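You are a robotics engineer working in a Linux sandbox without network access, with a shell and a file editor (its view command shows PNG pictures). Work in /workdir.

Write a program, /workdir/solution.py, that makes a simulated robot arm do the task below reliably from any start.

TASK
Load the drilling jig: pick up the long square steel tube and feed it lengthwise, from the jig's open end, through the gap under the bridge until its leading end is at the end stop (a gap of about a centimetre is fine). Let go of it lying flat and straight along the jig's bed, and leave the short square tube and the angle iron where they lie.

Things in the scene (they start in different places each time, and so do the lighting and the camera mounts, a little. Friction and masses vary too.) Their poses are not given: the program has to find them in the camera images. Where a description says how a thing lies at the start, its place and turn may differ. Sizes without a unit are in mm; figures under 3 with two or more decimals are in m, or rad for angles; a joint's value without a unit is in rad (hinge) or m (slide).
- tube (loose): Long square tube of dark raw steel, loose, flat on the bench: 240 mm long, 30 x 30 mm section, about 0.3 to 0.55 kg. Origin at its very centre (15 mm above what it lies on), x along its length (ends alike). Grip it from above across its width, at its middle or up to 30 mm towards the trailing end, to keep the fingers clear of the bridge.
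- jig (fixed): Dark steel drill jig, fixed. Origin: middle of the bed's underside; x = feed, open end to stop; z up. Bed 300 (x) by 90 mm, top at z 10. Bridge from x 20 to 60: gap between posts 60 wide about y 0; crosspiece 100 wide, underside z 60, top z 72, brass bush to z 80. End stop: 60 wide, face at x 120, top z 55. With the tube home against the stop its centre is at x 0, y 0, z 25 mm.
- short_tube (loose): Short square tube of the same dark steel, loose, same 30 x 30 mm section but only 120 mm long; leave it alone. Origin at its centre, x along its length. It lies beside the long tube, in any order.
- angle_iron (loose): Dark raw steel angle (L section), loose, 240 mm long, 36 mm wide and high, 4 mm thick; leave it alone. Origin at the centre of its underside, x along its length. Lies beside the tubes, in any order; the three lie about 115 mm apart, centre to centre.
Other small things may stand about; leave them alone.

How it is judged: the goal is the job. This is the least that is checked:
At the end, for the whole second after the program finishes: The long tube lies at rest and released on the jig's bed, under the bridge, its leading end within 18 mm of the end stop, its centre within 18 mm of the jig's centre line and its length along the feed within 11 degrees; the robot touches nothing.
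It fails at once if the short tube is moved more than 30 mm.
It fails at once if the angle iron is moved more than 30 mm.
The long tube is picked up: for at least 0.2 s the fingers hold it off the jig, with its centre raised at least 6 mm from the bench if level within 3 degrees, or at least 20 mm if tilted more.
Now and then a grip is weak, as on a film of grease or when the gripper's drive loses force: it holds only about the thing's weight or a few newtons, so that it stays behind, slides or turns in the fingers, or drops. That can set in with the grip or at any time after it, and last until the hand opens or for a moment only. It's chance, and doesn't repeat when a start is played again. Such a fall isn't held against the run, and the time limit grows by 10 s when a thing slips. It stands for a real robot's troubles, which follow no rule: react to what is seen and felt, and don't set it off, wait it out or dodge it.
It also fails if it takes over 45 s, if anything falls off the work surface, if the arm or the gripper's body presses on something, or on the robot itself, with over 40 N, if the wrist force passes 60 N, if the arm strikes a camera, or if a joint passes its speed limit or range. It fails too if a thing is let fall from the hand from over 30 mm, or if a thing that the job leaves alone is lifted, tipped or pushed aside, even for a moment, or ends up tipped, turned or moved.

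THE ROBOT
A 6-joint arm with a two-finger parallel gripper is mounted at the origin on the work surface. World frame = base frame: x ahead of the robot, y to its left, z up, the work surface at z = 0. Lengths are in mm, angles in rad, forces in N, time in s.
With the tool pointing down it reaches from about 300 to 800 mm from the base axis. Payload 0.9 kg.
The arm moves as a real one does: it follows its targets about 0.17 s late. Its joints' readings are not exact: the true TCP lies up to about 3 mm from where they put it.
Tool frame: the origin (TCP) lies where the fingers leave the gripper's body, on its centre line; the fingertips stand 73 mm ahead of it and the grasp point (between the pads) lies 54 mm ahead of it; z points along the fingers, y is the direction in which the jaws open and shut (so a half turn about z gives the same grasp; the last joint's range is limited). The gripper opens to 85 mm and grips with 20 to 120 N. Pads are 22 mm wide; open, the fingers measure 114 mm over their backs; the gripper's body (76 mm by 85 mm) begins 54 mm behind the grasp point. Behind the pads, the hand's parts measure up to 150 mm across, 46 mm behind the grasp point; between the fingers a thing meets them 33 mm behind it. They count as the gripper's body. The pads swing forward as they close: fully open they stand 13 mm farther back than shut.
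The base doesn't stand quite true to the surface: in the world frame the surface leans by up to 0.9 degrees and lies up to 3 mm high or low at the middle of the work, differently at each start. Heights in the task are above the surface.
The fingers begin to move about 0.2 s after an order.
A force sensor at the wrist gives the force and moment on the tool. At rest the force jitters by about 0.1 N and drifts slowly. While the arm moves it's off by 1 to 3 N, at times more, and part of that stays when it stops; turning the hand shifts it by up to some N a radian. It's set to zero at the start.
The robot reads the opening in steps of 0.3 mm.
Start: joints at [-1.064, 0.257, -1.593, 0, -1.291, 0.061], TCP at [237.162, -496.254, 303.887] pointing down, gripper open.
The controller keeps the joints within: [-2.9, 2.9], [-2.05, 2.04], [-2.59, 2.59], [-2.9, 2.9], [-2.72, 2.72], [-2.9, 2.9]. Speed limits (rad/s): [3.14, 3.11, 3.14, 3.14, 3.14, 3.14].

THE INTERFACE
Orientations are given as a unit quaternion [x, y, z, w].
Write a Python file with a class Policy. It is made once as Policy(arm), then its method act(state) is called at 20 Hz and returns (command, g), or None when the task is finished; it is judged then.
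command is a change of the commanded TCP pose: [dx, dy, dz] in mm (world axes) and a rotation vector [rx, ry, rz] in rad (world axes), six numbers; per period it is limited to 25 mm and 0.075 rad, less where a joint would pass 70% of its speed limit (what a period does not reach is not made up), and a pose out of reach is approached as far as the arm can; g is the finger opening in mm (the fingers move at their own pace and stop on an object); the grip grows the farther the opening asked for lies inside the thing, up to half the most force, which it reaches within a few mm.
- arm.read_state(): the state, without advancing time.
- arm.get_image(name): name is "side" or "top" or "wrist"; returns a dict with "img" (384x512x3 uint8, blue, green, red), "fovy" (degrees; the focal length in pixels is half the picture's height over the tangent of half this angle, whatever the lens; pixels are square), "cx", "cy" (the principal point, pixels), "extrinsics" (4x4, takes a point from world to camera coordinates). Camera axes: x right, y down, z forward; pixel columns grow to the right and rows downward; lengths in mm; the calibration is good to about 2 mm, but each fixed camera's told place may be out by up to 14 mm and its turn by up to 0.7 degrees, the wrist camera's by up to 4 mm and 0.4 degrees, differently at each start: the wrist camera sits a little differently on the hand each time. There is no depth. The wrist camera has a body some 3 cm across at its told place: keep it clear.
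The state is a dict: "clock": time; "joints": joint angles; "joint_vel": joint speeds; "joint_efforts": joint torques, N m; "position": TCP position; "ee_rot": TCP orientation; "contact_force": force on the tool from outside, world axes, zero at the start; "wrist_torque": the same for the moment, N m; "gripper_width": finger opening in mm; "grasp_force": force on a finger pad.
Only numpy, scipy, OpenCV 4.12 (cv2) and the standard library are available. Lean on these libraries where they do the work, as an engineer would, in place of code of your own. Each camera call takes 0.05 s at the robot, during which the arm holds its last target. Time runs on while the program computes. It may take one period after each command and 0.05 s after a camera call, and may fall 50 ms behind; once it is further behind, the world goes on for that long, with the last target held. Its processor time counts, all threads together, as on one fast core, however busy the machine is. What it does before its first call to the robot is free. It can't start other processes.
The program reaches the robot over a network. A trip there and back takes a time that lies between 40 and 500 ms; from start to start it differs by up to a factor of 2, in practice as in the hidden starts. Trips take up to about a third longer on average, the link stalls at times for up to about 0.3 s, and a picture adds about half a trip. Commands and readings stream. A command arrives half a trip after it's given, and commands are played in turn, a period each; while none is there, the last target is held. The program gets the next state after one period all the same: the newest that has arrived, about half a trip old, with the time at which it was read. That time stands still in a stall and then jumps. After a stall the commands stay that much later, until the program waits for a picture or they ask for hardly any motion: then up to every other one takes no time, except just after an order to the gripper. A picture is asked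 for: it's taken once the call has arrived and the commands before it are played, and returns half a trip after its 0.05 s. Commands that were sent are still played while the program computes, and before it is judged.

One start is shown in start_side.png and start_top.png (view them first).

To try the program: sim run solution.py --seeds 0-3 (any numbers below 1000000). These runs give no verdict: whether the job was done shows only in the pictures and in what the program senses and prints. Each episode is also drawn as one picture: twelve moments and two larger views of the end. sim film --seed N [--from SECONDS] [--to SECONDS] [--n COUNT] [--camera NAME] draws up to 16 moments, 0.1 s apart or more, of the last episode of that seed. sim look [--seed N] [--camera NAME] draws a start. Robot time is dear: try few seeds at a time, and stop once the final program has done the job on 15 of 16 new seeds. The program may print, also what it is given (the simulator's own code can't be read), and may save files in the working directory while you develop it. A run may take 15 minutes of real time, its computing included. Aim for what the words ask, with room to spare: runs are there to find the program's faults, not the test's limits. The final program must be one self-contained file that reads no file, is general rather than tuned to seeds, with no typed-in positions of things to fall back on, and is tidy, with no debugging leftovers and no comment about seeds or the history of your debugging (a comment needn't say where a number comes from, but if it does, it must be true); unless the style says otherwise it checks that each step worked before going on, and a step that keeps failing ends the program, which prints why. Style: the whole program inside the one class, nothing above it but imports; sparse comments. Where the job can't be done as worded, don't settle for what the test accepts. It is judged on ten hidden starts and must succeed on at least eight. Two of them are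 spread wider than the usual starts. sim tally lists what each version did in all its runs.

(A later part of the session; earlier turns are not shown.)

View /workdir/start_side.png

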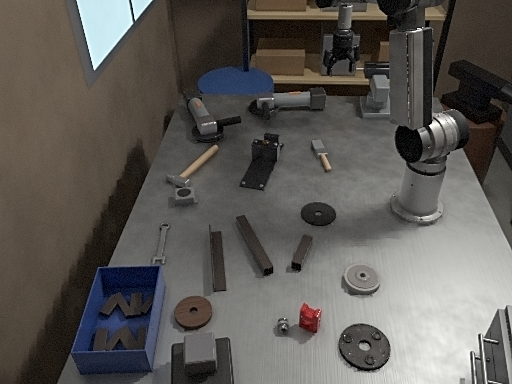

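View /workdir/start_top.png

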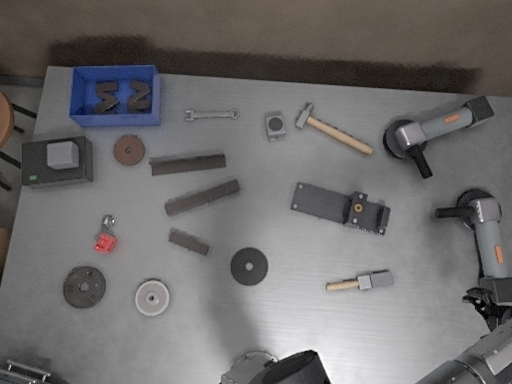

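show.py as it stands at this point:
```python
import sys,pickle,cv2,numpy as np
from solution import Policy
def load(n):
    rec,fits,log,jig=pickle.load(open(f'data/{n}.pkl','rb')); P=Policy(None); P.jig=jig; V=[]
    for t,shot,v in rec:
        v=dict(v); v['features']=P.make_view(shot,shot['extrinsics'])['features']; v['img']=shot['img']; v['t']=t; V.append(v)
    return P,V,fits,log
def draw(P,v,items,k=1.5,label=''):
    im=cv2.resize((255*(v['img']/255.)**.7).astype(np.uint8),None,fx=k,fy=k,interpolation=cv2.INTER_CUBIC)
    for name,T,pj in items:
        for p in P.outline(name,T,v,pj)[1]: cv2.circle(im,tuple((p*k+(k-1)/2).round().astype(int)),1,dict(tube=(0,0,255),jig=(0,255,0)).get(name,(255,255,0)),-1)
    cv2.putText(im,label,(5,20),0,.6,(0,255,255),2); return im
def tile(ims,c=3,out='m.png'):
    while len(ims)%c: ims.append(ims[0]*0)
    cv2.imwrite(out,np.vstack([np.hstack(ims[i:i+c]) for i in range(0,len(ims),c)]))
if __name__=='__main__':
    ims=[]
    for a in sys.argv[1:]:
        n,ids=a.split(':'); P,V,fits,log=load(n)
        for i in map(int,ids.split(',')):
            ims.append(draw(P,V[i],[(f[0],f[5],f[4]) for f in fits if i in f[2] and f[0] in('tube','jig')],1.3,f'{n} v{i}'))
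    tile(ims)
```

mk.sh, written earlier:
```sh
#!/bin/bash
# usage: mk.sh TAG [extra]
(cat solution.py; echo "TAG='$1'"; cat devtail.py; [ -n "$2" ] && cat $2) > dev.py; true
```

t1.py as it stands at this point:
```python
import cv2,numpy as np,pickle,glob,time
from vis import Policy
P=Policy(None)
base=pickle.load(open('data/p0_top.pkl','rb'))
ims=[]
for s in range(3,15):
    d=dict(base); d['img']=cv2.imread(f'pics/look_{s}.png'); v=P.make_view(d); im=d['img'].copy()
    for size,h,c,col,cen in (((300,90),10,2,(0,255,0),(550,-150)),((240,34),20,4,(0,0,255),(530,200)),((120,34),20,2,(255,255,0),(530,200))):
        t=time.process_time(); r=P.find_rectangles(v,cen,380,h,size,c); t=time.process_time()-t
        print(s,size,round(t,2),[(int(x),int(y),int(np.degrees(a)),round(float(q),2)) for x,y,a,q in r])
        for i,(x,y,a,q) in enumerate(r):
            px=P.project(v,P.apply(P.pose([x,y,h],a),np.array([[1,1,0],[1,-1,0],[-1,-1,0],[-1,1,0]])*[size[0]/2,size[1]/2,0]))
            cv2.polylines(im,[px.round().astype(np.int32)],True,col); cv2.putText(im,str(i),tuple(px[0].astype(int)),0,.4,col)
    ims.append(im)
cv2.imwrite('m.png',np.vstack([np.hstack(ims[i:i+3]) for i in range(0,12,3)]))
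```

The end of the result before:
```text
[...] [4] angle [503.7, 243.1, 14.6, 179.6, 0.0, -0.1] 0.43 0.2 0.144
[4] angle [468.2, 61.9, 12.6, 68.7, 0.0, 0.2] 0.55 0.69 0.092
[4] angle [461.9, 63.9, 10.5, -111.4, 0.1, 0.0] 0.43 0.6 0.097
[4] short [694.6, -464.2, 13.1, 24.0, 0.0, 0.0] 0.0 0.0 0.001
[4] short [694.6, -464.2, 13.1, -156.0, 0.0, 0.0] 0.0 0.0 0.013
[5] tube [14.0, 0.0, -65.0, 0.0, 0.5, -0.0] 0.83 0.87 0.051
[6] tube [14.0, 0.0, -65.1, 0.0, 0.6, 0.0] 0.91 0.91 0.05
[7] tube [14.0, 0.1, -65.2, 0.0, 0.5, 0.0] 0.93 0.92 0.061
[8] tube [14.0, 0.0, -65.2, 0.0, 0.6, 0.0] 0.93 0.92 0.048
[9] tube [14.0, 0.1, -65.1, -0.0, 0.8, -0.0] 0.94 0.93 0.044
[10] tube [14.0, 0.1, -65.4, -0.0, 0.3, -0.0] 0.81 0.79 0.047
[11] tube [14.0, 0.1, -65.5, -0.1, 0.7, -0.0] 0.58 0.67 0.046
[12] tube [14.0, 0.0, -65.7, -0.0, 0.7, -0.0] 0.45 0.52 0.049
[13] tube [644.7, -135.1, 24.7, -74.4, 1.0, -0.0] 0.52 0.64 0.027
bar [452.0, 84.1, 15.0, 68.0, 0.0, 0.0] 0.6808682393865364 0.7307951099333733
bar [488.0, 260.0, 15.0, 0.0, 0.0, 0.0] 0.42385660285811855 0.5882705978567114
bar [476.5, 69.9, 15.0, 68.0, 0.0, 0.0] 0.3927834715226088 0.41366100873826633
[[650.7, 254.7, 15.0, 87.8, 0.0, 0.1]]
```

```bash
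cd /workdir; export OPENBLAS_NUM_THREADS=1; ./mk.sh b; sim run dev.py --seeds 2-5
```

```text
seed 2: ran (24.93 s, 0.96 s of it while the program computed)
  peaks (forces smoothed over 0.04 s; joint_speed as a share of its limit): {'wrist_N': 23.93, 'joint_speed': 0.51}
  printed:
    SH [np.float64(0.426148749960351), np.float64(0.42565462892483324)]
    3.0 v2 jig [528.9, -113.9, -5.0, -104.4, 0.9, 0.1] 0.88
    3.0 v2 jig [528.9, -113.9, -5.2, -104.4, 1.1, 0.1] 0.89
    6.5 v3 tube [532.0, 259.2, 13.3, 33.1, -0.1, -0.0] 0.81
    6.5 v3 angle [537.8, 259.4, 8.8, 33.1, -0.1, -0.0] 0.15
    6.5 v3 angle [537.1, 260.8, 7.6, -146.8, 0.1, 0.0] 0.25
    grip 14 52.0 cam [0.  0.4 0. ]
    10.4 v4 inhand [14.0, -0.0, -62.7, -0.0, -0.6, 0.0] 0.68 w 29.0 gf 62 [ 0.7  1.  14.2]
    11.2 v5 inhand [14.0, -0.0, -62.7, 0.0, -0.5, -0.0] 0.82 w 29.0 gf 59 [-0.3  0.6 -3.3]
    12.6 v6 inhand [14.0, 0.0, -63.0, -0.0, -0.6, 0.0] 0.92 w 29.0 gf 59 [-0.1  0.4 -3.4]
    13.2 v7 inhand [14.0, 0.1, -63.0, -0.0, -0.6, 0.0] 0.93 w 29.0 gf 59 [ 0.1  0.7 -3. ]
    13.7 v8 inhand [14.0, 0.0, -63.1, 0.0, -0.7, -0.0] 0.95 w 29.0 gf 59 [ 0.1  0.5 -3.3]
    14.2 v9 inhand [14.0, 0.1, -63.0, -0.0, -0.5, 0.0] 0.86 w 29.0 gf 59 [-0.4  0.7 -3.5]
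    14.8 v10 inhand [14.0, 0.1, -63.3, -0.1, -0.9, 0.0] 0.91 w 29.0 gf 59 [-0.4  0.6 -2.7]
    15.3 v11 inhand [14.0, 0.1, -63.1, -0.0, -0.3, 0.0] 0.71 w 29.0 gf 59 [-0.6 -0.  -2.3]
    16.5 v12 inhand [14.0, 0.1, -63.0, -0.0, 0.9, -0.0] 0.65 w 29.0 gf 59 [-0.1 -0.2 -3.3]
    18.1 v13 inhand [14.0, -0.1, -61.4, -0.0, -0.6, 0.0] 0.63 w 29.0 gf 59 [-0.1 -0.3 -3.2]
    23.4 v14 tube [531.7, -107.3, 22.7, -104.4, 0.6, 0.1] 0.79
    Tube: 7.6 mm from the stop, 1.1 mm off the centre line, turned 0.0 degrees
    log b_17959.08
seed 3: ran (20.7 s, 0.67 s of it while the program computed)
  peaks (forces smoothed over 0.04 s; joint_speed as a share of its limit): {'wrist_N': 16.03, 'joint_speed': 0.38}
  printed:
    SH [np.float64(-1.0656918470938264), np.float64(0.42574375737435877)]
    2.7 v2 jig [576.7, -267.5, -3.6, -87.3, 0.3, 1.1] 0.81
    2.7 v2 jig [576.9, -267.5, -3.7, -87.3, 0.4, 1.3] 0.81
    5.2 v3 tube [624.1, 228.7, 13.9, -43.9, 0.0, 0.0] 0.74
    5.2 v3 angle [626.0, 222.6, 10.3, -43.8, -0.0, 0.0] 0.2
    5.2 v3 angle [627.3, 223.9, 10.2, 136.1, 0.0, 0.0] 0.17
    grip 14 52.0 cam [ 0.  -0.3  0. ]
    8.8 v4 inhand [14.0, -0.5, -62.4, 0.0, -0.5, 0.0] 0.78 w 29.0 gf 63 [-1.7  1.8 15.6]
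    9.6 v5 inhand [14.0, -0.5, -62.4, 0.1, -0.1, -0.0] 0.87 w 29.0 gf 60 [-0.2 -0.1 -4.9]
    11.1 v6 inhand [14.0, -0.3, -63.1, 0.0, -0.3, 0.0] 0.95 w 29.0 gf 60 [-0.2  0.  -5. ]
    11.6 v7 inhand [14.0, -0.4, -63.1, 0.0, -0.3, 0.0] 0.95 w 29.0 gf 60 [-0.1  1.3 -5.2]
    12.1 v8 inhand [14.0, -0.3, -63.1, -0.1, -0.0, 0.0] 0.93 w 29.0 gf 60 [ 0.   0.3 -4.3]
    12.6 v9 inhand [14.0, -0.3, -63.6, 0.1, 0.4, -0.0] 0.82 w 29.0 gf 60 [ 0.1 -0.9 -4.8]
    13.4 v10 inhand [14.0, -0.4, -62.8, -0.1, 0.1, 0.0] 0.52 w 29.0 gf 60 [ 0.2 -0.1 -5. ]
    14.4 v11 inhand [14.0, -0.6, -62.4, 0.1, 0.1, -0.0] 0.59 w 29.0 gf 60 [ 0.2 -0.2 -4.9]
    19.3 v12 tube [579.0, -261.2, 25.0, -87.3, 0.8, 0.1] 0.76
    Tube: 6.3 mm from the stop, 3.0 mm off the centre line, turned 0.0 degrees
    log b_17953.12
seed 4: ran (21.54 s, 0.86 s of it while the program computed)
  peaks (forces smoothed over 0.04 s; joint_speed as a share of its limit): {'wrist_N': 16.63, 'joint_speed': 0.47}
  printed:
    SH [np.float64(0.8523569948691367), np.float64(-0.8513062336911328)]
    3.2 v2 jig [644.8, -125.7, -2.7, -104.3, 0.1, 0.1] 0.82
    3.2 v2 jig [644.8, -125.7, -2.8, -104.3, 0.1, 0.1] 0.82
    5.8 v3 tube [467.9, 213.2, 13.6, -21.0, -0.1, -0.0] 0.85
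    5.8 v3 angle [472.5, 212.9, 12.3, -21.0, 0.0, -0.0] 0.21
    5.8 v3 angle [473.1, 214.7, 13.3, 159.0, -0.1, 0.0] 0.3
    grip 14 52.0 cam [0. 0. 0.]
    9.6 v4 inhand [14.0, 0.2, -64.9, 0.0, 0.2, -0.0] 0.85 w 29.0 gf 63 [-0.8  1.2 16.6]
    10.4 v5 inhand [14.0, 0.2, -65.2, 0.0, 0.1, -0.0] 0.9 w 29.0 gf 60 [ 0.4 -0.3 -3.6]
    11.1 v6 inhand [14.0, 0.2, -65.0, -0.0, 0.3, -0.0] 0.91 w 29.0 gf 60 [ 0.3 -0.4 -3.4]
    11.6 v7 inhand [14.0, 0.2, -64.8, -0.0, 0.4, -0.0] 0.91 w 29.0 gf 60 [ 0.5 -0.1 -4.1]
    12.2 v8 inhand [14.0, 0.1, -64.0, 0.1, 1.0, 0.0] 0.91 w 29.0 gf 60 [-0.7  0.5 -3. ]
    12.7 v9 inhand [14.0, 0.3, -64.8, -0.1, 0.1, -0.0] 0.7 w 29.0 gf 60 [-0.6  0.9 -3.5]
    13.8 v10 inhand [14.0, 0.8, -67.4, 0.1, 1.4, 0.0] 0.64 w 29.0 gf 60 [-0.1  0.6 -3.6]
    14.8 v11 inhand [14.0, -0.0, -67.0, 0.1, 1.6, 0.0] 0.65 w 29.0 gf 60 [-0.   0.5 -3.3]
    20.1 v12 tube [647.8, -119.1, 23.5, -104.3, 0.9, 0.0] 0.77
    Tube: 7.1 mm from the stop, 1.3 mm off the centre line, turned 0.0 degrees
    log b_17953.90
seed 5: ran (21.51 s, 0.68 s of it while the program computed)
  peaks (forces smoothed over 0.04 s; joint_speed as a share of its limit): {'wrist_N': 15.2, 'joint_speed': 0.42}
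  printed:
    SH [np.float64(1.2787309791574664), np.float64(0.6385605389302974)]
    3.0 v2 jig [658.3, -227.2, -7.9, -97.7, 0.8, 0.2] 0.8
    3.0 v2 jig [658.3, -227.3, -8.1, -97.7, 1.0, 0.2] 0.8
    5.9 v3 tube [439.3, 310.7, 14.7, -109.2, 0.3, -0.1] 0.68
    5.9 v3 angle [437.7, 305.3, 11.0, -109.2, 0.2, -0.2] 0.21
    5.9 v3 angle [447.8, 307.7, 9.0, 70.9, -0.0, 0.1] 0.12
    grip 14 52.0 cam [0. 1. 0.]
    9.7 v4 inhand [14.0, 0.0, -64.4, -0.1, 1.0, -0.0] 0.79 w 29.0 gf 62 [ 2.6 -1.1 15. ]
    10.4 v5 inhand [14.0, 0.0, -64.4, -0.1, 1.2, -0.0] 0.9 w 29.0 gf 59 [ 0.5  0.2 -3.1]
    11.1 v6 inhand [14.0, 0.1, -64.8, -0.1, 0.9, -0.0] 0.92 w 29.0 gf 59 [ 0.9  0.2 -2.3]
    11.6 v7 inhand [14.0, 0.0, -64.6, -0.1, 1.0, -0.0] 0.92 w 29.0 gf 59 [ 0.7  1.2 -2.6]
    12.2 v8 inhand [14.0, 0.1, -64.9, -0.1, 0.8, -0.0] 0.92 w 29.0 gf 59 [ 0.5 -0.2 -2.4]
    12.7 v9 inhand [14.0, 0.1, -64.8, -0.1, 0.9, -0.0] 0.92 w 29.0 gf 59 [ 0.9  0.2 -3. ]
    13.3 v10 inhand [14.0, 0.1, -64.4, -0.1, 0.8, -0.0] 0.79 w 29.0 gf 59 [-0.2  0.4 -4.1]
    13.9 v11 inhand [14.0, 0.1, -64.9, -0.0, 0.6, 0.0] 0.51 w 29.0 gf 59 [ 0.5 -0.3 -3.2]
    14.9 v12 inhand [14.0, -0.1, -64.5, -0.1, -0.5, -0.0] 0.61 w 29.0 gf 59 [ 0.4 -0.2 -3.2]
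    20.0 v13 tube [660.9, -222.5, 22.3, -97.7, 1.2, -0.0] 0.76
    Tube: 5.7 mm from the stop, 2.1 mm off the centre line, turned 0.1 degrees
    log b_17953.74
seed 2 drawn, picture: /workdir/pics/film_11_2.png
seed 3 drawn, picture: /workdir/pics/film_11_3.png
seed 4 drawn, picture: /workdir/pics/film_11_4.png
seed 5 drawn, picture: /workdir/pics/film_11_5.png
4 run
```

```bash
cd /workdir; export OPENBLAS_NUM_THREADS=1; cat > tl.py <<'E'
from show import *
n=sys.argv[1]; P,V,fits,log=load(n); a,b=map(float,sys.argv[2:4]); I=np.linalg.inv(P.jig)
for st,t,o in log:
    if a<=st['clock']<=b: print(round(st['clock'],2),P.apply(I,t[:3]).round(1),P.apply(I,st['position']).round(1),'o',round(o),round(st['gripper_width'],1),round(st['grasp_force']),st['contact_force'].round(1),st['wrist_torque'].round(2))
E
python3 tl.py b_17953.74 8.3 10.2; echo; python3 tl.py b_17953.74 16.4 18.8; echo; python3 tl.py b_17953.12 16.2 18
```

```text
8.35 [-518.6 -286.2   78.2] [-518.3 -286.3   80.2] o 52 52.0 0 [ 0.7 -0.  -0.2] [-0.01 -0.03 -0.01]
8.4 [-518.6 -286.2   78.2] [-518.3 -286.3   79.4] o 52 52.0 0 [ 0.7 -0.1 -0.4] [-0.01 -0.03 -0.01]
8.45 [-518.6 -286.2   78.2] [-518.4 -286.2   79.1] o 52 52.0 0 [ 0.7 -0.  -0.1] [ 0.   -0.04  0.  ]
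8.5 [-518.6 -286.2   78.2] [-518.5 -286.2   79. ] o 52 52.0 0 [ 0.7  0.  -0. ] [-0.   -0.04 -0.01]
8.55 [-518.6 -286.2   78.2] [-518.5 -286.1   79. ] o 52 52.0 0 [ 0.7  0.  -0. ] [ 0.01 -0.04 -0.02]
8.6 [-518.6 -286.2   78.2] [-518.5 -286.1   79. ] o 52 52.0 0 [ 0.7  0.1 -0. ] [-0.01 -0.05 -0.  ]
8.64 [-518.6 -286.2   78.2] [-518.6 -286.1   79. ] o 52 52.0 0 [ 0.7 -0.  -0. ] [ 0.02 -0.04 -0.03]
8.7 [-518.6 -286.2   78.2] [-518.6 -286.1   79. ] o 52 52.0 0 [0.8 0.  0. ] [ 0.01 -0.04 -0.02]
8.75 [-518.6 -286.2   78.2] [-518.6 -286.    79. ] o 52 52.0 0 [ 0.8 -0.1  0. ] [ 0.   -0.05 -0.01]
8.79 [-518.6 -286.2   78.2] [-518.6 -286.    79. ] o 52 52.0 0 [ 0.7 -0.1  0. ] [ 0.   -0.04 -0.03]
8.85 [-518.6 -286.2   78.2] [-518.6 -286.    79. ] o 52 52.0 0 [ 0.7 -0.2  0.1] [-0.01 -0.04 -0.  ]
8.9 [-518.6 -286.2   78.2] [-518.6 -286.    79. ] o 52 52.0 0 [ 0.7 -0.1  0.1] [ 0.01 -0.04 -0.01]
8.95 [-518.6 -286.2   78.2] [-518.6 -286.1   78.9] o 20 52.0 0 [0.5 0.  0.2] [ 0.   -0.03 -0.  ]
9.0 [-518.6 -286.2   78.3] [-518.5 -286.1   78.8] o 20 52.0 0 [ 0.6 -0.1 -0. ] [-0.01 -0.04 -0.  ]
9.05 [-518.6 -286.2   78.4] [-518.5 -286.1   78.7] o 20 52.0 0 [ 0.6 -0.1 -0. ] [ 0.01 -0.04 -0.01]
9.09 [-518.6 -286.2   78.6] [-518.5 -286.1   78.7] o 20 52.0 0 [0.6 0.  0. ] [ 0.01 -0.03  0.  ]
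9.15 [-518.6 -286.2   78.8] [-518.5 -286.1   78.7] o 20 52.0 0 [ 0.6 -0.   0.1] [ 0.01 -0.04 -0.  ]
9.2 [-518.6 -286.2   79. ] [-518.5 -286.1   78.7] o 20 52.0 0 [ 0.7 -0.   0.1] [ 0.03 -0.06 -0.01]
9.25 [-518.6 -286.2   79.2] [-518.5 -286.1   78.7] o 20 47.4 0 [ 0.7  0.  -0.1] [ 0.01 -0.05 -0.02]
9.3 [-518.6 -286.2   79.4] [-518.5 -286.1   78.7] o 20 40.0 0 [ 0.7 -0.   0. ] [ 0.01 -0.06  0.01]
9.35 [-518.6 -286.2   79.5] [-518.5 -286.1   78.7] o 20 32.4 0 [ 0.7 -0.   0.1] [-0.   -0.05 -0.02]
9.4 [-518.6 -286.2   79.6] [-518.6 -286.    78.9] o 20 29.0 62 [ 2.9 -1.1 14.3] [-0.15 -0.32 -0.01]
9.45 [-518.6 -286.2   79.7] [-518.6 -286.    78.9] o 20 29.0 62 [ 2.6 -1.1 14.8] [-0.16 -0.25 -0.02]
9.5 [-518.6 -286.2   79.7] [-518.6 -286.    78.9] o 20 29.0 62 [ 2.6 -1.2 15. ] [-0.18 -0.22 -0.01]
9.55 [-518.6 -286.2   79.7] [-518.6 -286.    78.9] o 20 29.0 62 [ 2.5 -1.  15. ] [-0.17 -0.25 -0.  ]
9.6 [-518.6 -286.2   79.7] [-518.6 -286.    78.9] o 20 29.0 62 [ 2.7 -1.2 15.1] [-0.16 -0.24 -0.01]
9.65 [-518.6 -286.2   79.7] [-518.6 -286.    78.9] o 20 29.0 62 [ 2.7 -1.1 15.1] [-0.17 -0.24 -0.02]
9.7 [-518.6 -286.2   81.9] [-518.6 -286.    78.9] o 20 29.0 62 [ 2.6 -1.1 15. ] [-0.16 -0.25 -0.  ]
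9.9 [-518.7 -286.1   87.4] [-518.6 -286.    78.8] o 20 29.0 62 [ 2.6 -1.  15.1] [-0.16 -0.25  0.  ]
9.95 [-518.8 -286.1   93.9] [-518.6 -286.    78.9] o 20 29.0 62 [ 2.7 -1.1 15.1] [-0.15 -0.23 -0.01]
10.0 [-518.9 -286.1   99.4] [-518.6 -286.    78.9] o 20 29.0 62 [ 2.7 -1.  14.4] [-0.17 -0.26  0.01]
10.05 [-519.  -286.1  101.7] [-518.4 -286.2   78.9] o 20 29.0 59 [ 0.5  0.4 -3.7] [ 0.08 -0.04 -0.01]
10.1 [-519.  -286.1  101.7] [-517.6 -287.    80.2] o 20 29.0 59 [ 0.3 -0.  -4.3] [ 0.03 -0.04 -0.01]
10.15 [-519.  -286.1  101.7] [-516.9 -287.7   83.4] o 20 29.0 59 [ 0.4 -0.3 -3.9] [ 0.03 -0.04 -0.02]
10.2 [-519.  -286.1  101.7] [-516.6 -288.1   88.1] o 20 29.0 59 [ 0.5  0.1 -3.3] [ 0.04 -0.05 -0.01]

16.44 [-29.5  -0.   97.2] [-36.    0.2  97.9] o 20 29.0 59 [ 0.6  0.1 -3.3] [ 0.07 -0.03 -0.01]
16.49 [-27.8  -0.   97.2] [-35.3   0.2  97.9] o 20 29.0 59 [ 0.6  0.2 -3. ] [ 0.04 -0.05 -0.01]
16.54 [-26.1  -0.   97.2] [-34.3   0.2  97.9] o 20 29.0 59 [ 0.7  0.1 -3.2] [ 0.06 -0.05 -0.01]
16.58 [-24.5  -0.   97.2] [-33.2   0.2  97.8] o 20 29.0 59 [ 0.7  0.4 -3.7] [ 0.08 -0.04 -0.02]
16.64 [-23.2  -0.   97.2] [-31.4   0.1  97.7] o 20 29.0 59 [ 0.3  0.2 -2.8] [ 0.08 -0.04 -0.  ]
16.68 [-22.1  -0.   97.2] [-30.    0.1  97.7] o 20 29.0 59 [ 0.6 -0.1 -3. ] [ 0.06 -0.04  0.01]
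16.74 [-21.4  -0.   97.2] [-28.    0.1  97.7] o 20 29.0 59 [ 0.5  0.  -3. ] [ 0.05 -0.05 -0.  ]
16.79 [-21.1  -0.   97.2] [-26.3   0.1  97.7] o 20 29.0 59 [ 0.1 -0.2 -2.7] [ 0.03 -0.03  0.01]
16.83 [-21.1  -0.   97.2] [-25.    0.1  97.7] o 20 29.0 59 [ 0.3 -0.3 -3.1] [ 0.03 -0.01  0.  ]
16.89 [-21.1  -0.   97.2] [-23.4   0.   97.7] o 20 29.0 59 [ 0.4 -0.2 -3.1] [ 0.02 -0.03 -0.02]
16.94 [-21.1  -0.   97.2] [-22.3   0.   97.7] o 20 29.0 59 [ 0.4 -0.  -3.1] [ 0.03 -0.02 -0.02]
16.99 [-21.1  -0.1  95.2] [-21.6   0.   97.7] o 20 29.0 59 [ 0.6 -0.1 -3. ] [ 0.03 -0.02 -0.01]
17.04 [-21.1  -0.1  94.7] [-21.2   0.   97.7] o 20 29.0 59 [ 0.4 -0.2 -3.1] [ 0.03 -0.03 -0.01]
17.09 [-21.1  -0.1  94.2] [-21.    0.   97.7] o 20 29.0 59 [ 0.4 -0.1 -3.1] [ 0.04 -0.02 -0.  ]
17.14 [-21.1  -0.1  93.7] [-21.    0.   97.6] o 20 29.0 59 [ 0.5 -0.3 -2.8] [ 0.05 -0.03 -0.  ]
17.19 [-21.1  -0.1  93.2] [-21.   -0.1  97.2] o 20 29.0 59 [ 0.6 -0.  -3.2] [ 0.04 -0.01 -0.  ]
17.24 [-21.1  -0.1  92.7] [-21.   -0.3  96.5] o 20 29.0 59 [ 0.7 -0.  -3.2] [ 0.05 -0.04 -0.03]
17.29 [-21.1  -0.1  92.2] [-21.   -0.4  95.8] o 20 29.0 59 [ 0.5 -0.1 -2.9] [ 0.05 -0.04 -0.01]
17.34 [-21.   -0.1  91.7] [-21.   -0.4  95.2] o 20 29.0 59 [ 0.4 -0.  -2.9] [ 0.06 -0.03 -0.02]
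17.39 [-21.   -0.1  91.2] [-21.   -0.1  94.6] o 20 29.0 59 [ 0.3  0.1 -2.9] [ 0.04 -0.02 -0.  ]
17.44 [-21.   -0.1  90.7] [-20.9   0.1  94.2] o 20 29.0 59 [ 0.3 -0.  -2.9] [ 0.03 -0.04 -0.01]
17.48 [-21.   -0.1  90.2] [-20.9   0.2  93.8] o 20 29.0 59 [ 0.4 -0.2 -3.2] [ 0.04 -0.03 -0.01]
17.53 [-21.   -0.1  89.7] [-20.9   0.3  93.4] o 20 29.0 59 [ 0.5 -0.1 -3.2] [ 0.05 -0.03 -0.01]
17.59 [-21.   -0.1  89.2] [-20.9   0.5  92.9] o 20 29.0 59 [ 0.4 -0.2 -3.2] [ 0.05 -0.02 -0.01]
17.64 [-21.   -0.1  88.7] [-20.9   0.6  92.5] o 20 29.0 59 [ 0.3 -0.1 -3.1] [ 0.03 -0.02 -0.02]
17.69 [-21.   -0.1  88.2] [-20.8   0.7  92. ] o 20 29.0 59 [ 0.3 -0.1 -3.3] [ 0.03 -0.04 -0.02]
17.74 [-21.   -0.1  87.7] [-20.8   0.8  91.6] o 20 29.0 59 [ 0.6 -0.1 -3.5] [ 0.03 -0.05 -0.03]
17.79 [-21.   -0.1  87.2] [-20.8   0.9  91.1] o 20 29.0 59 [ 0.4  0.  -3.3] [ 0.04 -0.03 -0.02]
17.84 [-21.   -0.1  86.7] [-20.8   0.9  90.7] o 20 29.0 59 [ 0.4 -0.2 -3.4] [ 0.05 -0.01 -0.01]
17.89 [-21.   -0.1  86.2] [-20.8   1.   90.2] o 20 29.0 59 [ 0.5 -0.3 -3.5] [ 0.03 -0.04 -0.03]
17.94 [-20.9  -0.1  85.7] [-20.7   1.1  89.8] o 20 29.0 59 [ 0.7 -0.3 -3.1] [ 0.02 -0.06 -0.02]
17.99 [-20.9  -0.1  85.2] [-20.7   1.   89.4] o 20 29.0 60 [0.1 0.3 3.8] [ 0.15  0.11 -0.01]
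18.04 [-20.8   1.   89.4] [-20.8   1.   89.4] o 20 29.0 61 [-0.3  0.5  6. ] [ 0.2   0.24 -0.03]
18.08 [-20.8   1.   89.4] [-20.8   1.   89.4] o 44 29.0 61 [-1.2  0.9  6.6] [ 0.27  0.4  -0.01]
18.14 [-20.8   1.   89.4] [-20.7   1.1  89.3] o 44 29.0 61 [-2.3  1.3 12.2] [ 0.35  0.65 -0.03]
18.19 [-20.8   1.   89.4] [-20.7   1.1  89.3] o 44 29.0 61 [-2.5  1.4 12.4] [ 0.34  0.66 -0.03]
18.24 [-20.8   1.   89.4] [-20.7   1.1  89.3] o 44 29.0 61 [-2.5  1.3 12.4] [ 0.35  0.66 -0.02]
18.28 [-20.8   1.   89.4] [-20.7   1.1  89.3] o 44 29.0 61 [-2.4  1.3 12.3] [ 0.34  0.67 -0.02]
18.34 [-20.8   1.   89.4] [-20.7   1.1  89.3] o 44 29.0 61 [-2.4  1.2 12.4] [ 0.36  0.64 -0.03]
18.39 [-20.8   1.   89.4] [-20.7   1.1  89.2] o 44 33.8 0 [ 1.1 -0.3  0.3] [-0.01 -0.06  0.01]
18.43 [-20.8   1.   89.4] [-20.7   1.   89. ] o 44 39.8 0 [-0.3  0.1 -1.1] [0.01 0.04 0.  ]
18.48 [-20.8   1.   89.4] [-20.7   1.   89.1] o 44 43.7 0 [ 0.4 -0.4 -0.6] [-0.01  0.01 -0.01]
18.54 [-20.8   1.   89.4] [-20.7   1.   89.1] o 44 44.0 0 [ 0.3 -0.2 -0.6] [-0.01 -0.01 -0.03]
18.59 [-20.8   1.   89.4] [-20.7   1.1  89.1] o 44 44.0 0 [ 0.5 -0.1 -0.3] [-0.   -0.01 -0.02]
18.64 [-20.8   1.1  92.4] [-20.7   1.1  89.1] o 44 44.0 0 [ 0.4 -0.1 -0. ] [-0.02 -0.02 -0.02]
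18.69 [-20.9   1.1 100.3] [-20.7   1.1  89.1] o 44 44.0 0 [ 0.5 -0.1  0.1] [-0.01 -0.04 -0.  ]
18.74 [-21.1   1.1 111.5] [-20.7   1.1  89.1] o 44 44.0 0 [ 0.4 -0.1  0.1] [-0.   -0.02 -0.01]
18.78 [-21.3   1.2 124.4] [-20.7   1.1  89.1] o 44 44.0 0 [ 0.5 -0.1 -0. ] [-0.   -0.02 -0.01]

16.23 [-19.5   0.5  95.5] [-24.9   0.6  96. ] o 20 29.0 60 [ 0.4 -0.3 -4.6] [ 0.05  0.01 -0.  ]
16.27 [-19.5   0.5  95.5] [-23.2   0.6  96. ] o 20 29.0 60 [ 0.3 -0.3 -4.8] [0.03 0.01 0.01]
16.32 [-19.5   0.5  95.5] [-21.8   0.5  96. ] o 20 29.0 60 [ 0.1 -0.4 -5. ] [ 0.03  0.02 -0.01]
16.38 [-19.5   0.5  95.5] [-20.6   0.5  95.9] o 20 29.0 60 [ 0.1 -0.5 -4.8] [ 0.02  0.   -0.  ]
16.43 [-19.5   0.4  93.5] [-19.9   0.5  95.9] o 20 29.0 60 [-0.2 -0.4 -4.9] [0.03 0.   0.01]
16.48 [-19.5   0.4  93. ] [-19.5   0.4  95.9] o 20 29.0 60 [ 0.  -0.2 -4.8] [0.02 0.01 0.  ]
16.52 [-19.5   0.4  92.5] [-19.4   0.5  96. ] o 20 29.0 60 [-0.  -0.2 -4.8] [0.05 0.02 0.  ]
16.57 [-19.5   0.4  92. ] [-19.3   0.5  95.8] o 20 29.0 60 [ 0.2 -0.1 -4.6] [0.03 0.01 0.01]
16.62 [-19.5   0.4  91.5] [-19.4   0.3  95.3] o 20 29.0 60 [ 0.   0.  -4.7] [0.05 0.01 0.01]
16.68 [-19.5   0.4  91. ] [-19.5   0.1  94.6] o 20 29.0 60 [-0.  -0.2 -4.8] [0.05 0.01 0.01]
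16.73 [-19.5   0.4  90.5] [-19.5  -0.   93.9] o 20 29.0 60 [-0.1 -0.2 -4.9] [0.07 0.04 0.01]
16.77 [-19.4   0.4  90. ] [-19.4   0.2  93.3] o 20 29.0 60 [ 0.2 -0.2 -5.1] [0.06 0.01 0.01]
16.82 [-19.4   0.3  89.5] [-19.4   0.4  92.8] o 20 29.0 60 [ 0.2 -0.1 -5.2] [ 0.05  0.01 -0.01]
16.88 [-19.4   0.3  89. ] [-19.3   0.5  92.3] o 20 29.0 60 [ 0.1  0.1 -5.2] [ 0.06  0.01 -0.01]
16.93 [-19.4   0.3  88.5] [-19.3   0.7  91.9] o 20 29.0 60 [ 0.   0.3 -4.8] [0.04 0.02 0.01]
16.98 [-19.4   0.3  88. ] [-19.2   0.8  91.5] o 20 29.0 60 [ 0.2  0.1 -4.8] [ 0.05  0.01 -0.  ]
17.02 [-19.4   0.3  87.5] [-19.1   0.9  91. ] o 20 29.0 60 [ 0.3 -0.1 -4.8] [0.06 0.02 0.01]
17.07 [-19.4   0.3  87. ] [-19.1   1.   90.6] o 20 29.0 60 [ 0.2  0.  -4.7] [0.07 0.01 0.01]
17.12 [-19.4   0.3  86.5] [-19.    1.1  90.1] o 20 29.0 60 [ 0.3 -0.2 -4.8] [ 0.06  0.01 -0.02]
17.18 [-19.4   0.3  86. ] [-19.    1.2  89.7] o 20 29.0 60 [ 0.2  0.2 -4.8] [0.03 0.02 0.  ]
17.23 [-19.4   0.3  85.5] [-18.9   1.2  89.3] o 20 29.0 61 [ 0.1  0.1 -3.5] [-0.09  0.05 -0.02]
17.27 [-18.9   1.3  89.1] [-18.9   1.3  89.1] o 20 29.0 62 [-0.6  0.9  5.2] [ 0.05  0.28 -0.03]
17.32 [-18.9   1.3  89.1] [-18.9   1.3  89.1] o 44 29.0 62 [-1.7  1.4  6.2] [ 0.11  0.52 -0.02]
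17.38 [-18.9   1.3  89.1] [-18.8   1.4  89. ] o 44 29.0 62 [-2.1  1.2 10. ] [ 0.11  0.66 -0.02]
17.43 [-18.9   1.3  89.1] [-18.8   1.4  89. ] o 44 29.0 62 [-2.4  1.3 10.2] [ 0.1   0.66 -0.06]
17.48 [-18.9   1.3  89.1] [-18.8   1.4  89. ] o 44 29.0 62 [-2.3  1.3 10.2] [ 0.1   0.66 -0.04]
17.52 [-18.9   1.3  89.1] [-18.8   1.4  89. ] o 44 29.0 62 [-2.3  1.4 10.1] [ 0.1   0.66 -0.03]
17.57 [-18.9   1.3  89.1] [-18.8   1.4  89. ] o 44 29.5 33 [ 1.6 -0.6  0.3] [-0.22 -0.17 -0.04]
17.62 [-18.9   1.3  89.1] [-18.8   1.5  89. ] o 44 36.1 0 [ 0.2 -0.2  0.8] [-0.   -0.02  0.01]
17.68 [-18.9   1.3  89.1] [-18.8   1.5  89. ] o 44 42.9 0 [ 0.6 -0.3  0.6] [-0.02 -0.    0.  ]
17.73 [-18.9   1.3  89.1] [-18.8   1.4  88.9] o 44 44.0 0 [ 0.5 -0.2  0.4] [ 0. -0.  0.]
17.77 [-18.9   1.3  89.1] [-18.8   1.4  88.9] o 44 44.0 0 [ 0.3 -0.1  0.1] [-0.    0.01 -0.  ]
17.82 [-18.9   1.3  89.1] [-18.8   1.4  88.9] o 44 44.0 0 [ 0.1  0.  -0.1] [-0.01  0.01  0.01]
17.88 [-18.9   1.4  92.1] [-18.9   1.4  88.9] o 44 44.0 0 [ 0.1 -0.1 -0.1] [-0.01 -0.01 -0.01]
17.93 [-19.    1.6 100. ] [-18.9   1.4  88.9] o 44 44.0 0 [ 0.2  0.  -0.1] [-0.01  0.01 -0.  ]
17.98 [-19.1   1.8 111.2] [-18.8   1.4  88.9] o 44 44.0 0 [ 0.2  0.  -0. ] [-0.01  0.01  0.01]
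```

```bash
cd /workdir; export OPENBLAS_NUM_THREADS=1; time (for s in $(seq 15 90); do sim look --seed $s --camera top >/dev/null; done)
cat > t6.py <<'E'
from show import *
P=Policy(None); base=pickle.load(open('data/p0_top.pkl','rb')); R=[]
for s in range(2,91):
    d=dict(base); d['img']=cv2.imread(f'pics/look_{s}.png'); top=P.make_view(d,d['extrinsics'])|dict(blockers=[],img=d['img'])
    j,b,st=P.find_rectangles(top,(500,0),560,15,[(300,90),(240,34),(120,34)])
    bars,stubs=P.sort_sections(top,j,b,st)
    J,q=P.fit_either_way('jig',P.pose((0,0,-15))@j[0],top,P.FROM_AFAR)
    line=P.apply(J,[(x,y,0) for x in range(-240,-149,5) for y in (-15,15)])
    # the angle is the bar that lies closest to y
    dm=[P.distance(line,x,120,18).min() for x in bars[:2]]; ds=[P.distance(line,x,60,15).min() for x in stubs]
    room=[min([P.distance(P.apply(bars[i],[(x,y,0) for x in(-12,0,12) for y in(-22,22)]),o,l,w).min() for o,l,w in [(bars[1-i],120,18)]+[(x,60,15) for x in stubs]]) for i in (0,1)]
    print(s,'jig',J[:2,3].round(),round(np.degrees(np.arctan2(J[1,0],J[0,0]))),round(q,2),'mouth',np.round(dm),np.round(ds),'room',np.round(room),'r',[round(np.hypot(*x[:2,3])) for x in bars[:2]])
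    im=draw(P,top,[('jig',J,False)]+[('tube',x,False) for x in bars[:1]]+[('angle',x,False) for x in bars[1:2]]+[('short',x,False) for x in stubs],1,str(s))
    im=im[70:320,90:440].copy(); cv2.putText(im,str(s),(5,20),0,.6,(0,255,255),2); R.append(im)
tile(R[:45],6,'m.png'); tile(R[45:],6,'m2.png')
E
python3 t6.py
```

View /workdir/m.png

```text
2 jig [ 530. -115.] -106 0.73 mouth [116. 199.] [72.] room [97. 34.] r [606, 438]
3 jig [ 589. -296.] -89 0.79 mouth [196. 124.] [106.] room [23. 84.] r [682, 504]
4 jig [ 624. -149.] -111 0.78 mouth [116. 145.] [50.] room [86. 88.] r [531, 695]
5 jig [ 667. -224.] -98 0.84 mouth [307.  92.] [414.] room [ 84. 206.] r [548, 727]
6 jig [ 516. -113.] -95 0.85 mouth [118. 188.] [74.] room [ 58. 119.] r [575, 509]
7 jig [566. -96.] -106 0.86 mouth [  6. 179.] [ 79. 435.] room [21. 69.] r [599, 495]
8 jig [659. -88.] -83 0.9 mouth [ 50. 152.] [44.] room [ 92. 142.] r [676, 484]
9 jig [ 536. -244.] -78 0.69 mouth [310. 168.] [126.] room [202.  72.] r [485, 690]
10 jig [ 530. -223.] -105 0.62 mouth [222.  92.] [198.] room [31. 71.] r [731, 519]
11 jig [ 405. -270.] 69 0.64 mouth [704. 505.] [496.] room [120.  65.] r [665, 503]
12 jig [ 595. -135.] -103 0.84 mouth [ 69. 125.] [34.] room [32. 79.] r [590, 482]
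13 jig [ 598. -253.] -99 0.84 mouth [198. 143.] [249.] room [124.  46.] r [519, 747]
14 jig [ 527. -276.] -80 0.84 mouth [166. 255.] [288.] room [310. 388.] r [354, 804]
15 jig [ 581. -198.] -107 0.8 mouth [125.  80.] [244.] room [69. 75.] r [502, 718]
16 jig [ 491. -315.] -102 0.82 mouth [278. 110.] [248.] room [ 30. 117.] r [613, 487]
17 jig [ 630. -242.] -96 0.81 mouth [151.  98.] [253.] room [46. 39.] r [665, 545]
18 jig [ 620. -259.] -107 0.87 mouth [184.   0.] [257.] room [135. 108.] r [657, 712]
19 jig [ 533. -228.] -106 0.85 mouth [202. 122.] [177.] room [408.  75.] r [822, 544]
20 jig [ 494. -110.] -90 0.76 mouth [98. 47.] [167. 178.] room [ 31. 148.] r [642, 472]
21 jig [504. -69.] -104 0.81 mouth [ 99. 121.] [17.] room [133.  48.] r [714, 510]
22 jig [ 594. -194.] -89 0.81 mouth [ 6. 92.] [164.] room [81. 35.] r [583, 737]
23 jig [ 631. -275.] -106 0.65 mouth [192. 191.] [308.] room [71. 53.] r [721, 592]
24 jig [ 475. -151.] -92 0.8 mouth [ 26. 178.] [114.] room [52. 41.] r [526, 703]
25 jig [ 625. -221.] -94 0.75 mouth [190. 111.] [130.] room [83. 45.] r [642, 528]
26 jig [ 511. -321.] 95 0.6 mouth [588. 498.] [629. 229.] room [58. 45.] r [660, 526]
27 jig [ 629. -274.] -98 0.75 mouth [180. 118.] [205.] room [94. 38.] r [493, 625]
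28 jig [ 588. -246.] -107 0.76 mouth [243. 231.] [135.] room [24. 50.] r [634, 471]
29 jig [ 573. -282.] -97 0.78 mouth [280.  58.] [194.] room [48. 72.] r [633, 573]
30 jig [ 611. -104.] -88 0.85 mouth [221.   3.] [66.] room [188.  59.] r [507, 686]
31 jig [ 502. -120.] -85 0.62 mouth [63. 69.] [ 42. 289.] room [77. 78.] r [679, 448]
32 jig [ 637. -135.] -96 0.85 mouth [ 48. 256.] [126.] room [135.  27.] r [581, 447]
33 jig [ 637. -214.] -101 0.6 mouth [ 35. 223.] [104.] room [69. 36.] r [589, 463]
34 jig [547. -52.] -87 0.75 mouth [53. 76.] [101.] room [76. 47.] r [655, 683]
35 jig [ 575. -195.] -74 0.74 mouth [214. 101.] [168.] room [157.  46.] r [439, 669]
36 jig [ 593. -189.] -95 0.79 mouth [199.  72.] [237. 261.] room [80. 45.] r [730, 582]
37 jig [ 463. -120.] -82 0.82 mouth [101. 127.] [40.] room [86. 42.] r [585, 663]
38 jig [ 543. -235.] -87 0.81 mouth [162.  44.] [150.] room [109.  41.] r [540, 609]
39 jig [ 665. -143.] -97 0.73 mouth [173. 286.] [39.] room [ 53. 127.] r [627, 381]
40 jig [ 604. -194.] -105 0.86 mouth [157.  26.] [263.] room [42. 52.] r [555, 656]
41 jig [680. -84.] -80 0.87 mouth [ 0. 98.] [146.] room [75. 47.] r [647, 586]
42 jig [ 582. -109.] -86 0.72 mouth [22. 52.] [52.] room [111.  40.] r [480, 710]
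43 jig [ 476. -224.] -80 0.85 mouth [ 62. 187.] [] room [167. 113.] r [466, 692]
44 jig [ 495. -154.] -73 0.82 mouth [131.  43.] [125.] room [ 80. 122.] r [687, 461]
45 jig [ 507. -326.] -80 0.8 mouth [142. 226.] [299.] room [72. 95.] r [466, 622]
46 jig [ 536. -252.] -86 0.8 mouth [ 61. 120.] [182.] room [93. 48.] r [470, 683]
47 jig [ 502. -300.] -103 0.83 mouth [230.  66.] [298.] room [72. 87.] r [605, 514]
48 jig [ 586. -257.] -85 0.81 mouth [ 81. 105.] [103.] room [104.  34.] r [451, 675]
49 jig [ 593. -252.] -85 0.84 mouth [226.  72.] [195.] room [ 79. 101.] r [612, 675]
50 jig [ 586. -191.] -74 0.78 mouth [83. 87.] [85.] room [92. 70.] r [700, 490]
51 jig [ 488. -319.] 78 0.64 mouth [501. 529.] [672.] room [79. 66.] r [600, 437]
52 jig [512. -67.] -107 0.86 mouth [58. 33.] [8.] room [68. 40.] r [445, 590]
53 jig [ 588. -130.] -75 0.85 mouth [60. 91.] [101.] room [60. 41.] r [581, 708]
54 jig [ 617. -271.] -88 0.82 mouth [157. 136.] [226.] room [137.  35.] r [507, 684]
55 jig [688. -88.] -101 0.79 mouth [181. 228.] [162.] room [395.  50.] r [814, 495]
56 jig [ 526. -164.] -81 0.76 mouth [45.  8.] [164.] room [28. 65.] r [623, 447]
57 jig [ 546. -303.] -96 0.84 mouth [275. 186.] [197.] room [155.  55.] r [456, 687]
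58 jig [ 589. -130.] -111 0.82 mouth [ 49. 187.] [3.] room [45. 87.] r [615, 507]
59 jig [476. -58.] -89 0.8 mouth [ 45. 145.] [24.] room [93. 91.] r [425, 689]
60 jig [ 535. -139.] -75 0.82 mouth [ 83. 219.] [61.] room [63. 58.] r [621, 748]
61 jig [ 545. -132.] -83 0.83 mouth [244. 132.] [ 82. 339.] room [105.  52.] r [556, 699]
62 jig [ 565. -206.] 83 0.57 mouth [432. 576.] [483. 210.] room [36. 81.] r [497, 548]
63 jig [ 635. -140.] -90 0.74 mouth [191.  41.] [222.] room [132.  83.] r [603, 683]
64 jig [ 567. -263.] -96 0.81 mouth [ 25. 124.] [223.] room [103. 102.] r [581, 442]
65 jig [ 550. -153.] -101 0.69 mouth [309. 116.] [64.] room [413. 149.] r [795, 497]
66 jig [ 606. -275.] -87 0.86 mouth [260. 175.] [232.] room [51. 39.] r [690, 506]
67 jig [ 505. -264.] -98 0.83 mouth [229. 192.] [217.] room [ 76. 152.] r [653, 455]
68 jig [ 477. -181.] -92 0.91 mouth [ 11. 150.] [137.] room [80. 76.] r [586, 717]
69 jig [ 584. -116.] -83 0.8 mouth [88.  0.] [75.] room [83. 44.] r [690, 575]
70 jig [ 522. -122.] -75 0.87 mouth [207.  16.] [101.] room [122.  99.] r [721, 474]
71 jig [ 482. -103.] -86 0.76 mouth [51. 35.] [206.] room [75. 61.] r [643, 455]
72 jig [ 549. -278.] -108 0.76 mouth [141. 294.] [217.] room [419. 345.] r [808, 315]
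73 jig [ 623. -132.] -74 0.84 mouth [ 70. 118.] [204.] room [103.  48.] r [600, 423]
74 jig [ 514. -176.] -85 0.83 mouth [  0. 186.] [197.] room [107. 116.] r [537, 541]
75 jig [ 546. -254.] -83 0.7 mouth [130. 122.] [226.] room [52. 59.] r [647, 477]
76 jig [720. -71.] -83 0.74 mouth [231.   2.] [143.] room [ 48. 108.] r [531, 724]
77 jig [ 514. -173.] -98 0.71 mouth [61. 22.] [148.] room [103.  61.] r [678, 531]
78 jig [ 639. -238.] -79 0.78 mouth [131.  78.] [153.] room [44. 70.] r [517, 689]
79 jig [ 675. -245.] -108 0.78 mouth [60. 99.] [275.] room [271.  92.] r [813, 687]
80 jig [ 714. -189.] -89 0.83 mouth [ 34. 159.] [273.] room [125.  61.] r [728, 559]
81 jig [ 489. -170.] -85 0.8 mouth [53. 27.] [201.] room [118.  37.] r [606, 453]
82 jig [ 528. -158.] -76 0.84 mouth [ 51. 203.] [146.] room [ 39. 164.] r [563, 734]
83 jig [ 625. -205.] -96 0.86 mouth [133. 194.] [174.] room [41. 39.] r [669, 457]
84 jig [ 513. -102.] -78 0.83 mouth [112.   0.] [37.] room [119.  41.] r [728, 563]
85 jig [ 589. -272.] -91 0.68 mouth [106. 200.] [274.] room [ 56. 141.] r [564, 678]
86 jig [ 443. -295.] -95 0.78 mouth [ 75. 256.] [282.] room [ 54. 123.] r [499, 527]
87 jig [ 544. -182.] -91 0.83 mouth [53. 17.] [145.] room [68. 63.] r [473, 599]
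88 jig [ 478. -129.] -85 0.74 mouth [196.   0.] [120.] room [42. 92.] r [722, 526]
89 jig [ 479. -199.] -108 0.82 mouth [170. 130.] [120.] room [98. 49.] r [699, 475]
90 jig [ 530. -245.] -93 0.74 mouth [ 82. 128.] [282.] room [134. 124.] r [648, 494]

real	5m8.017s
user	0m3.075s
sys	0m0.944s
```

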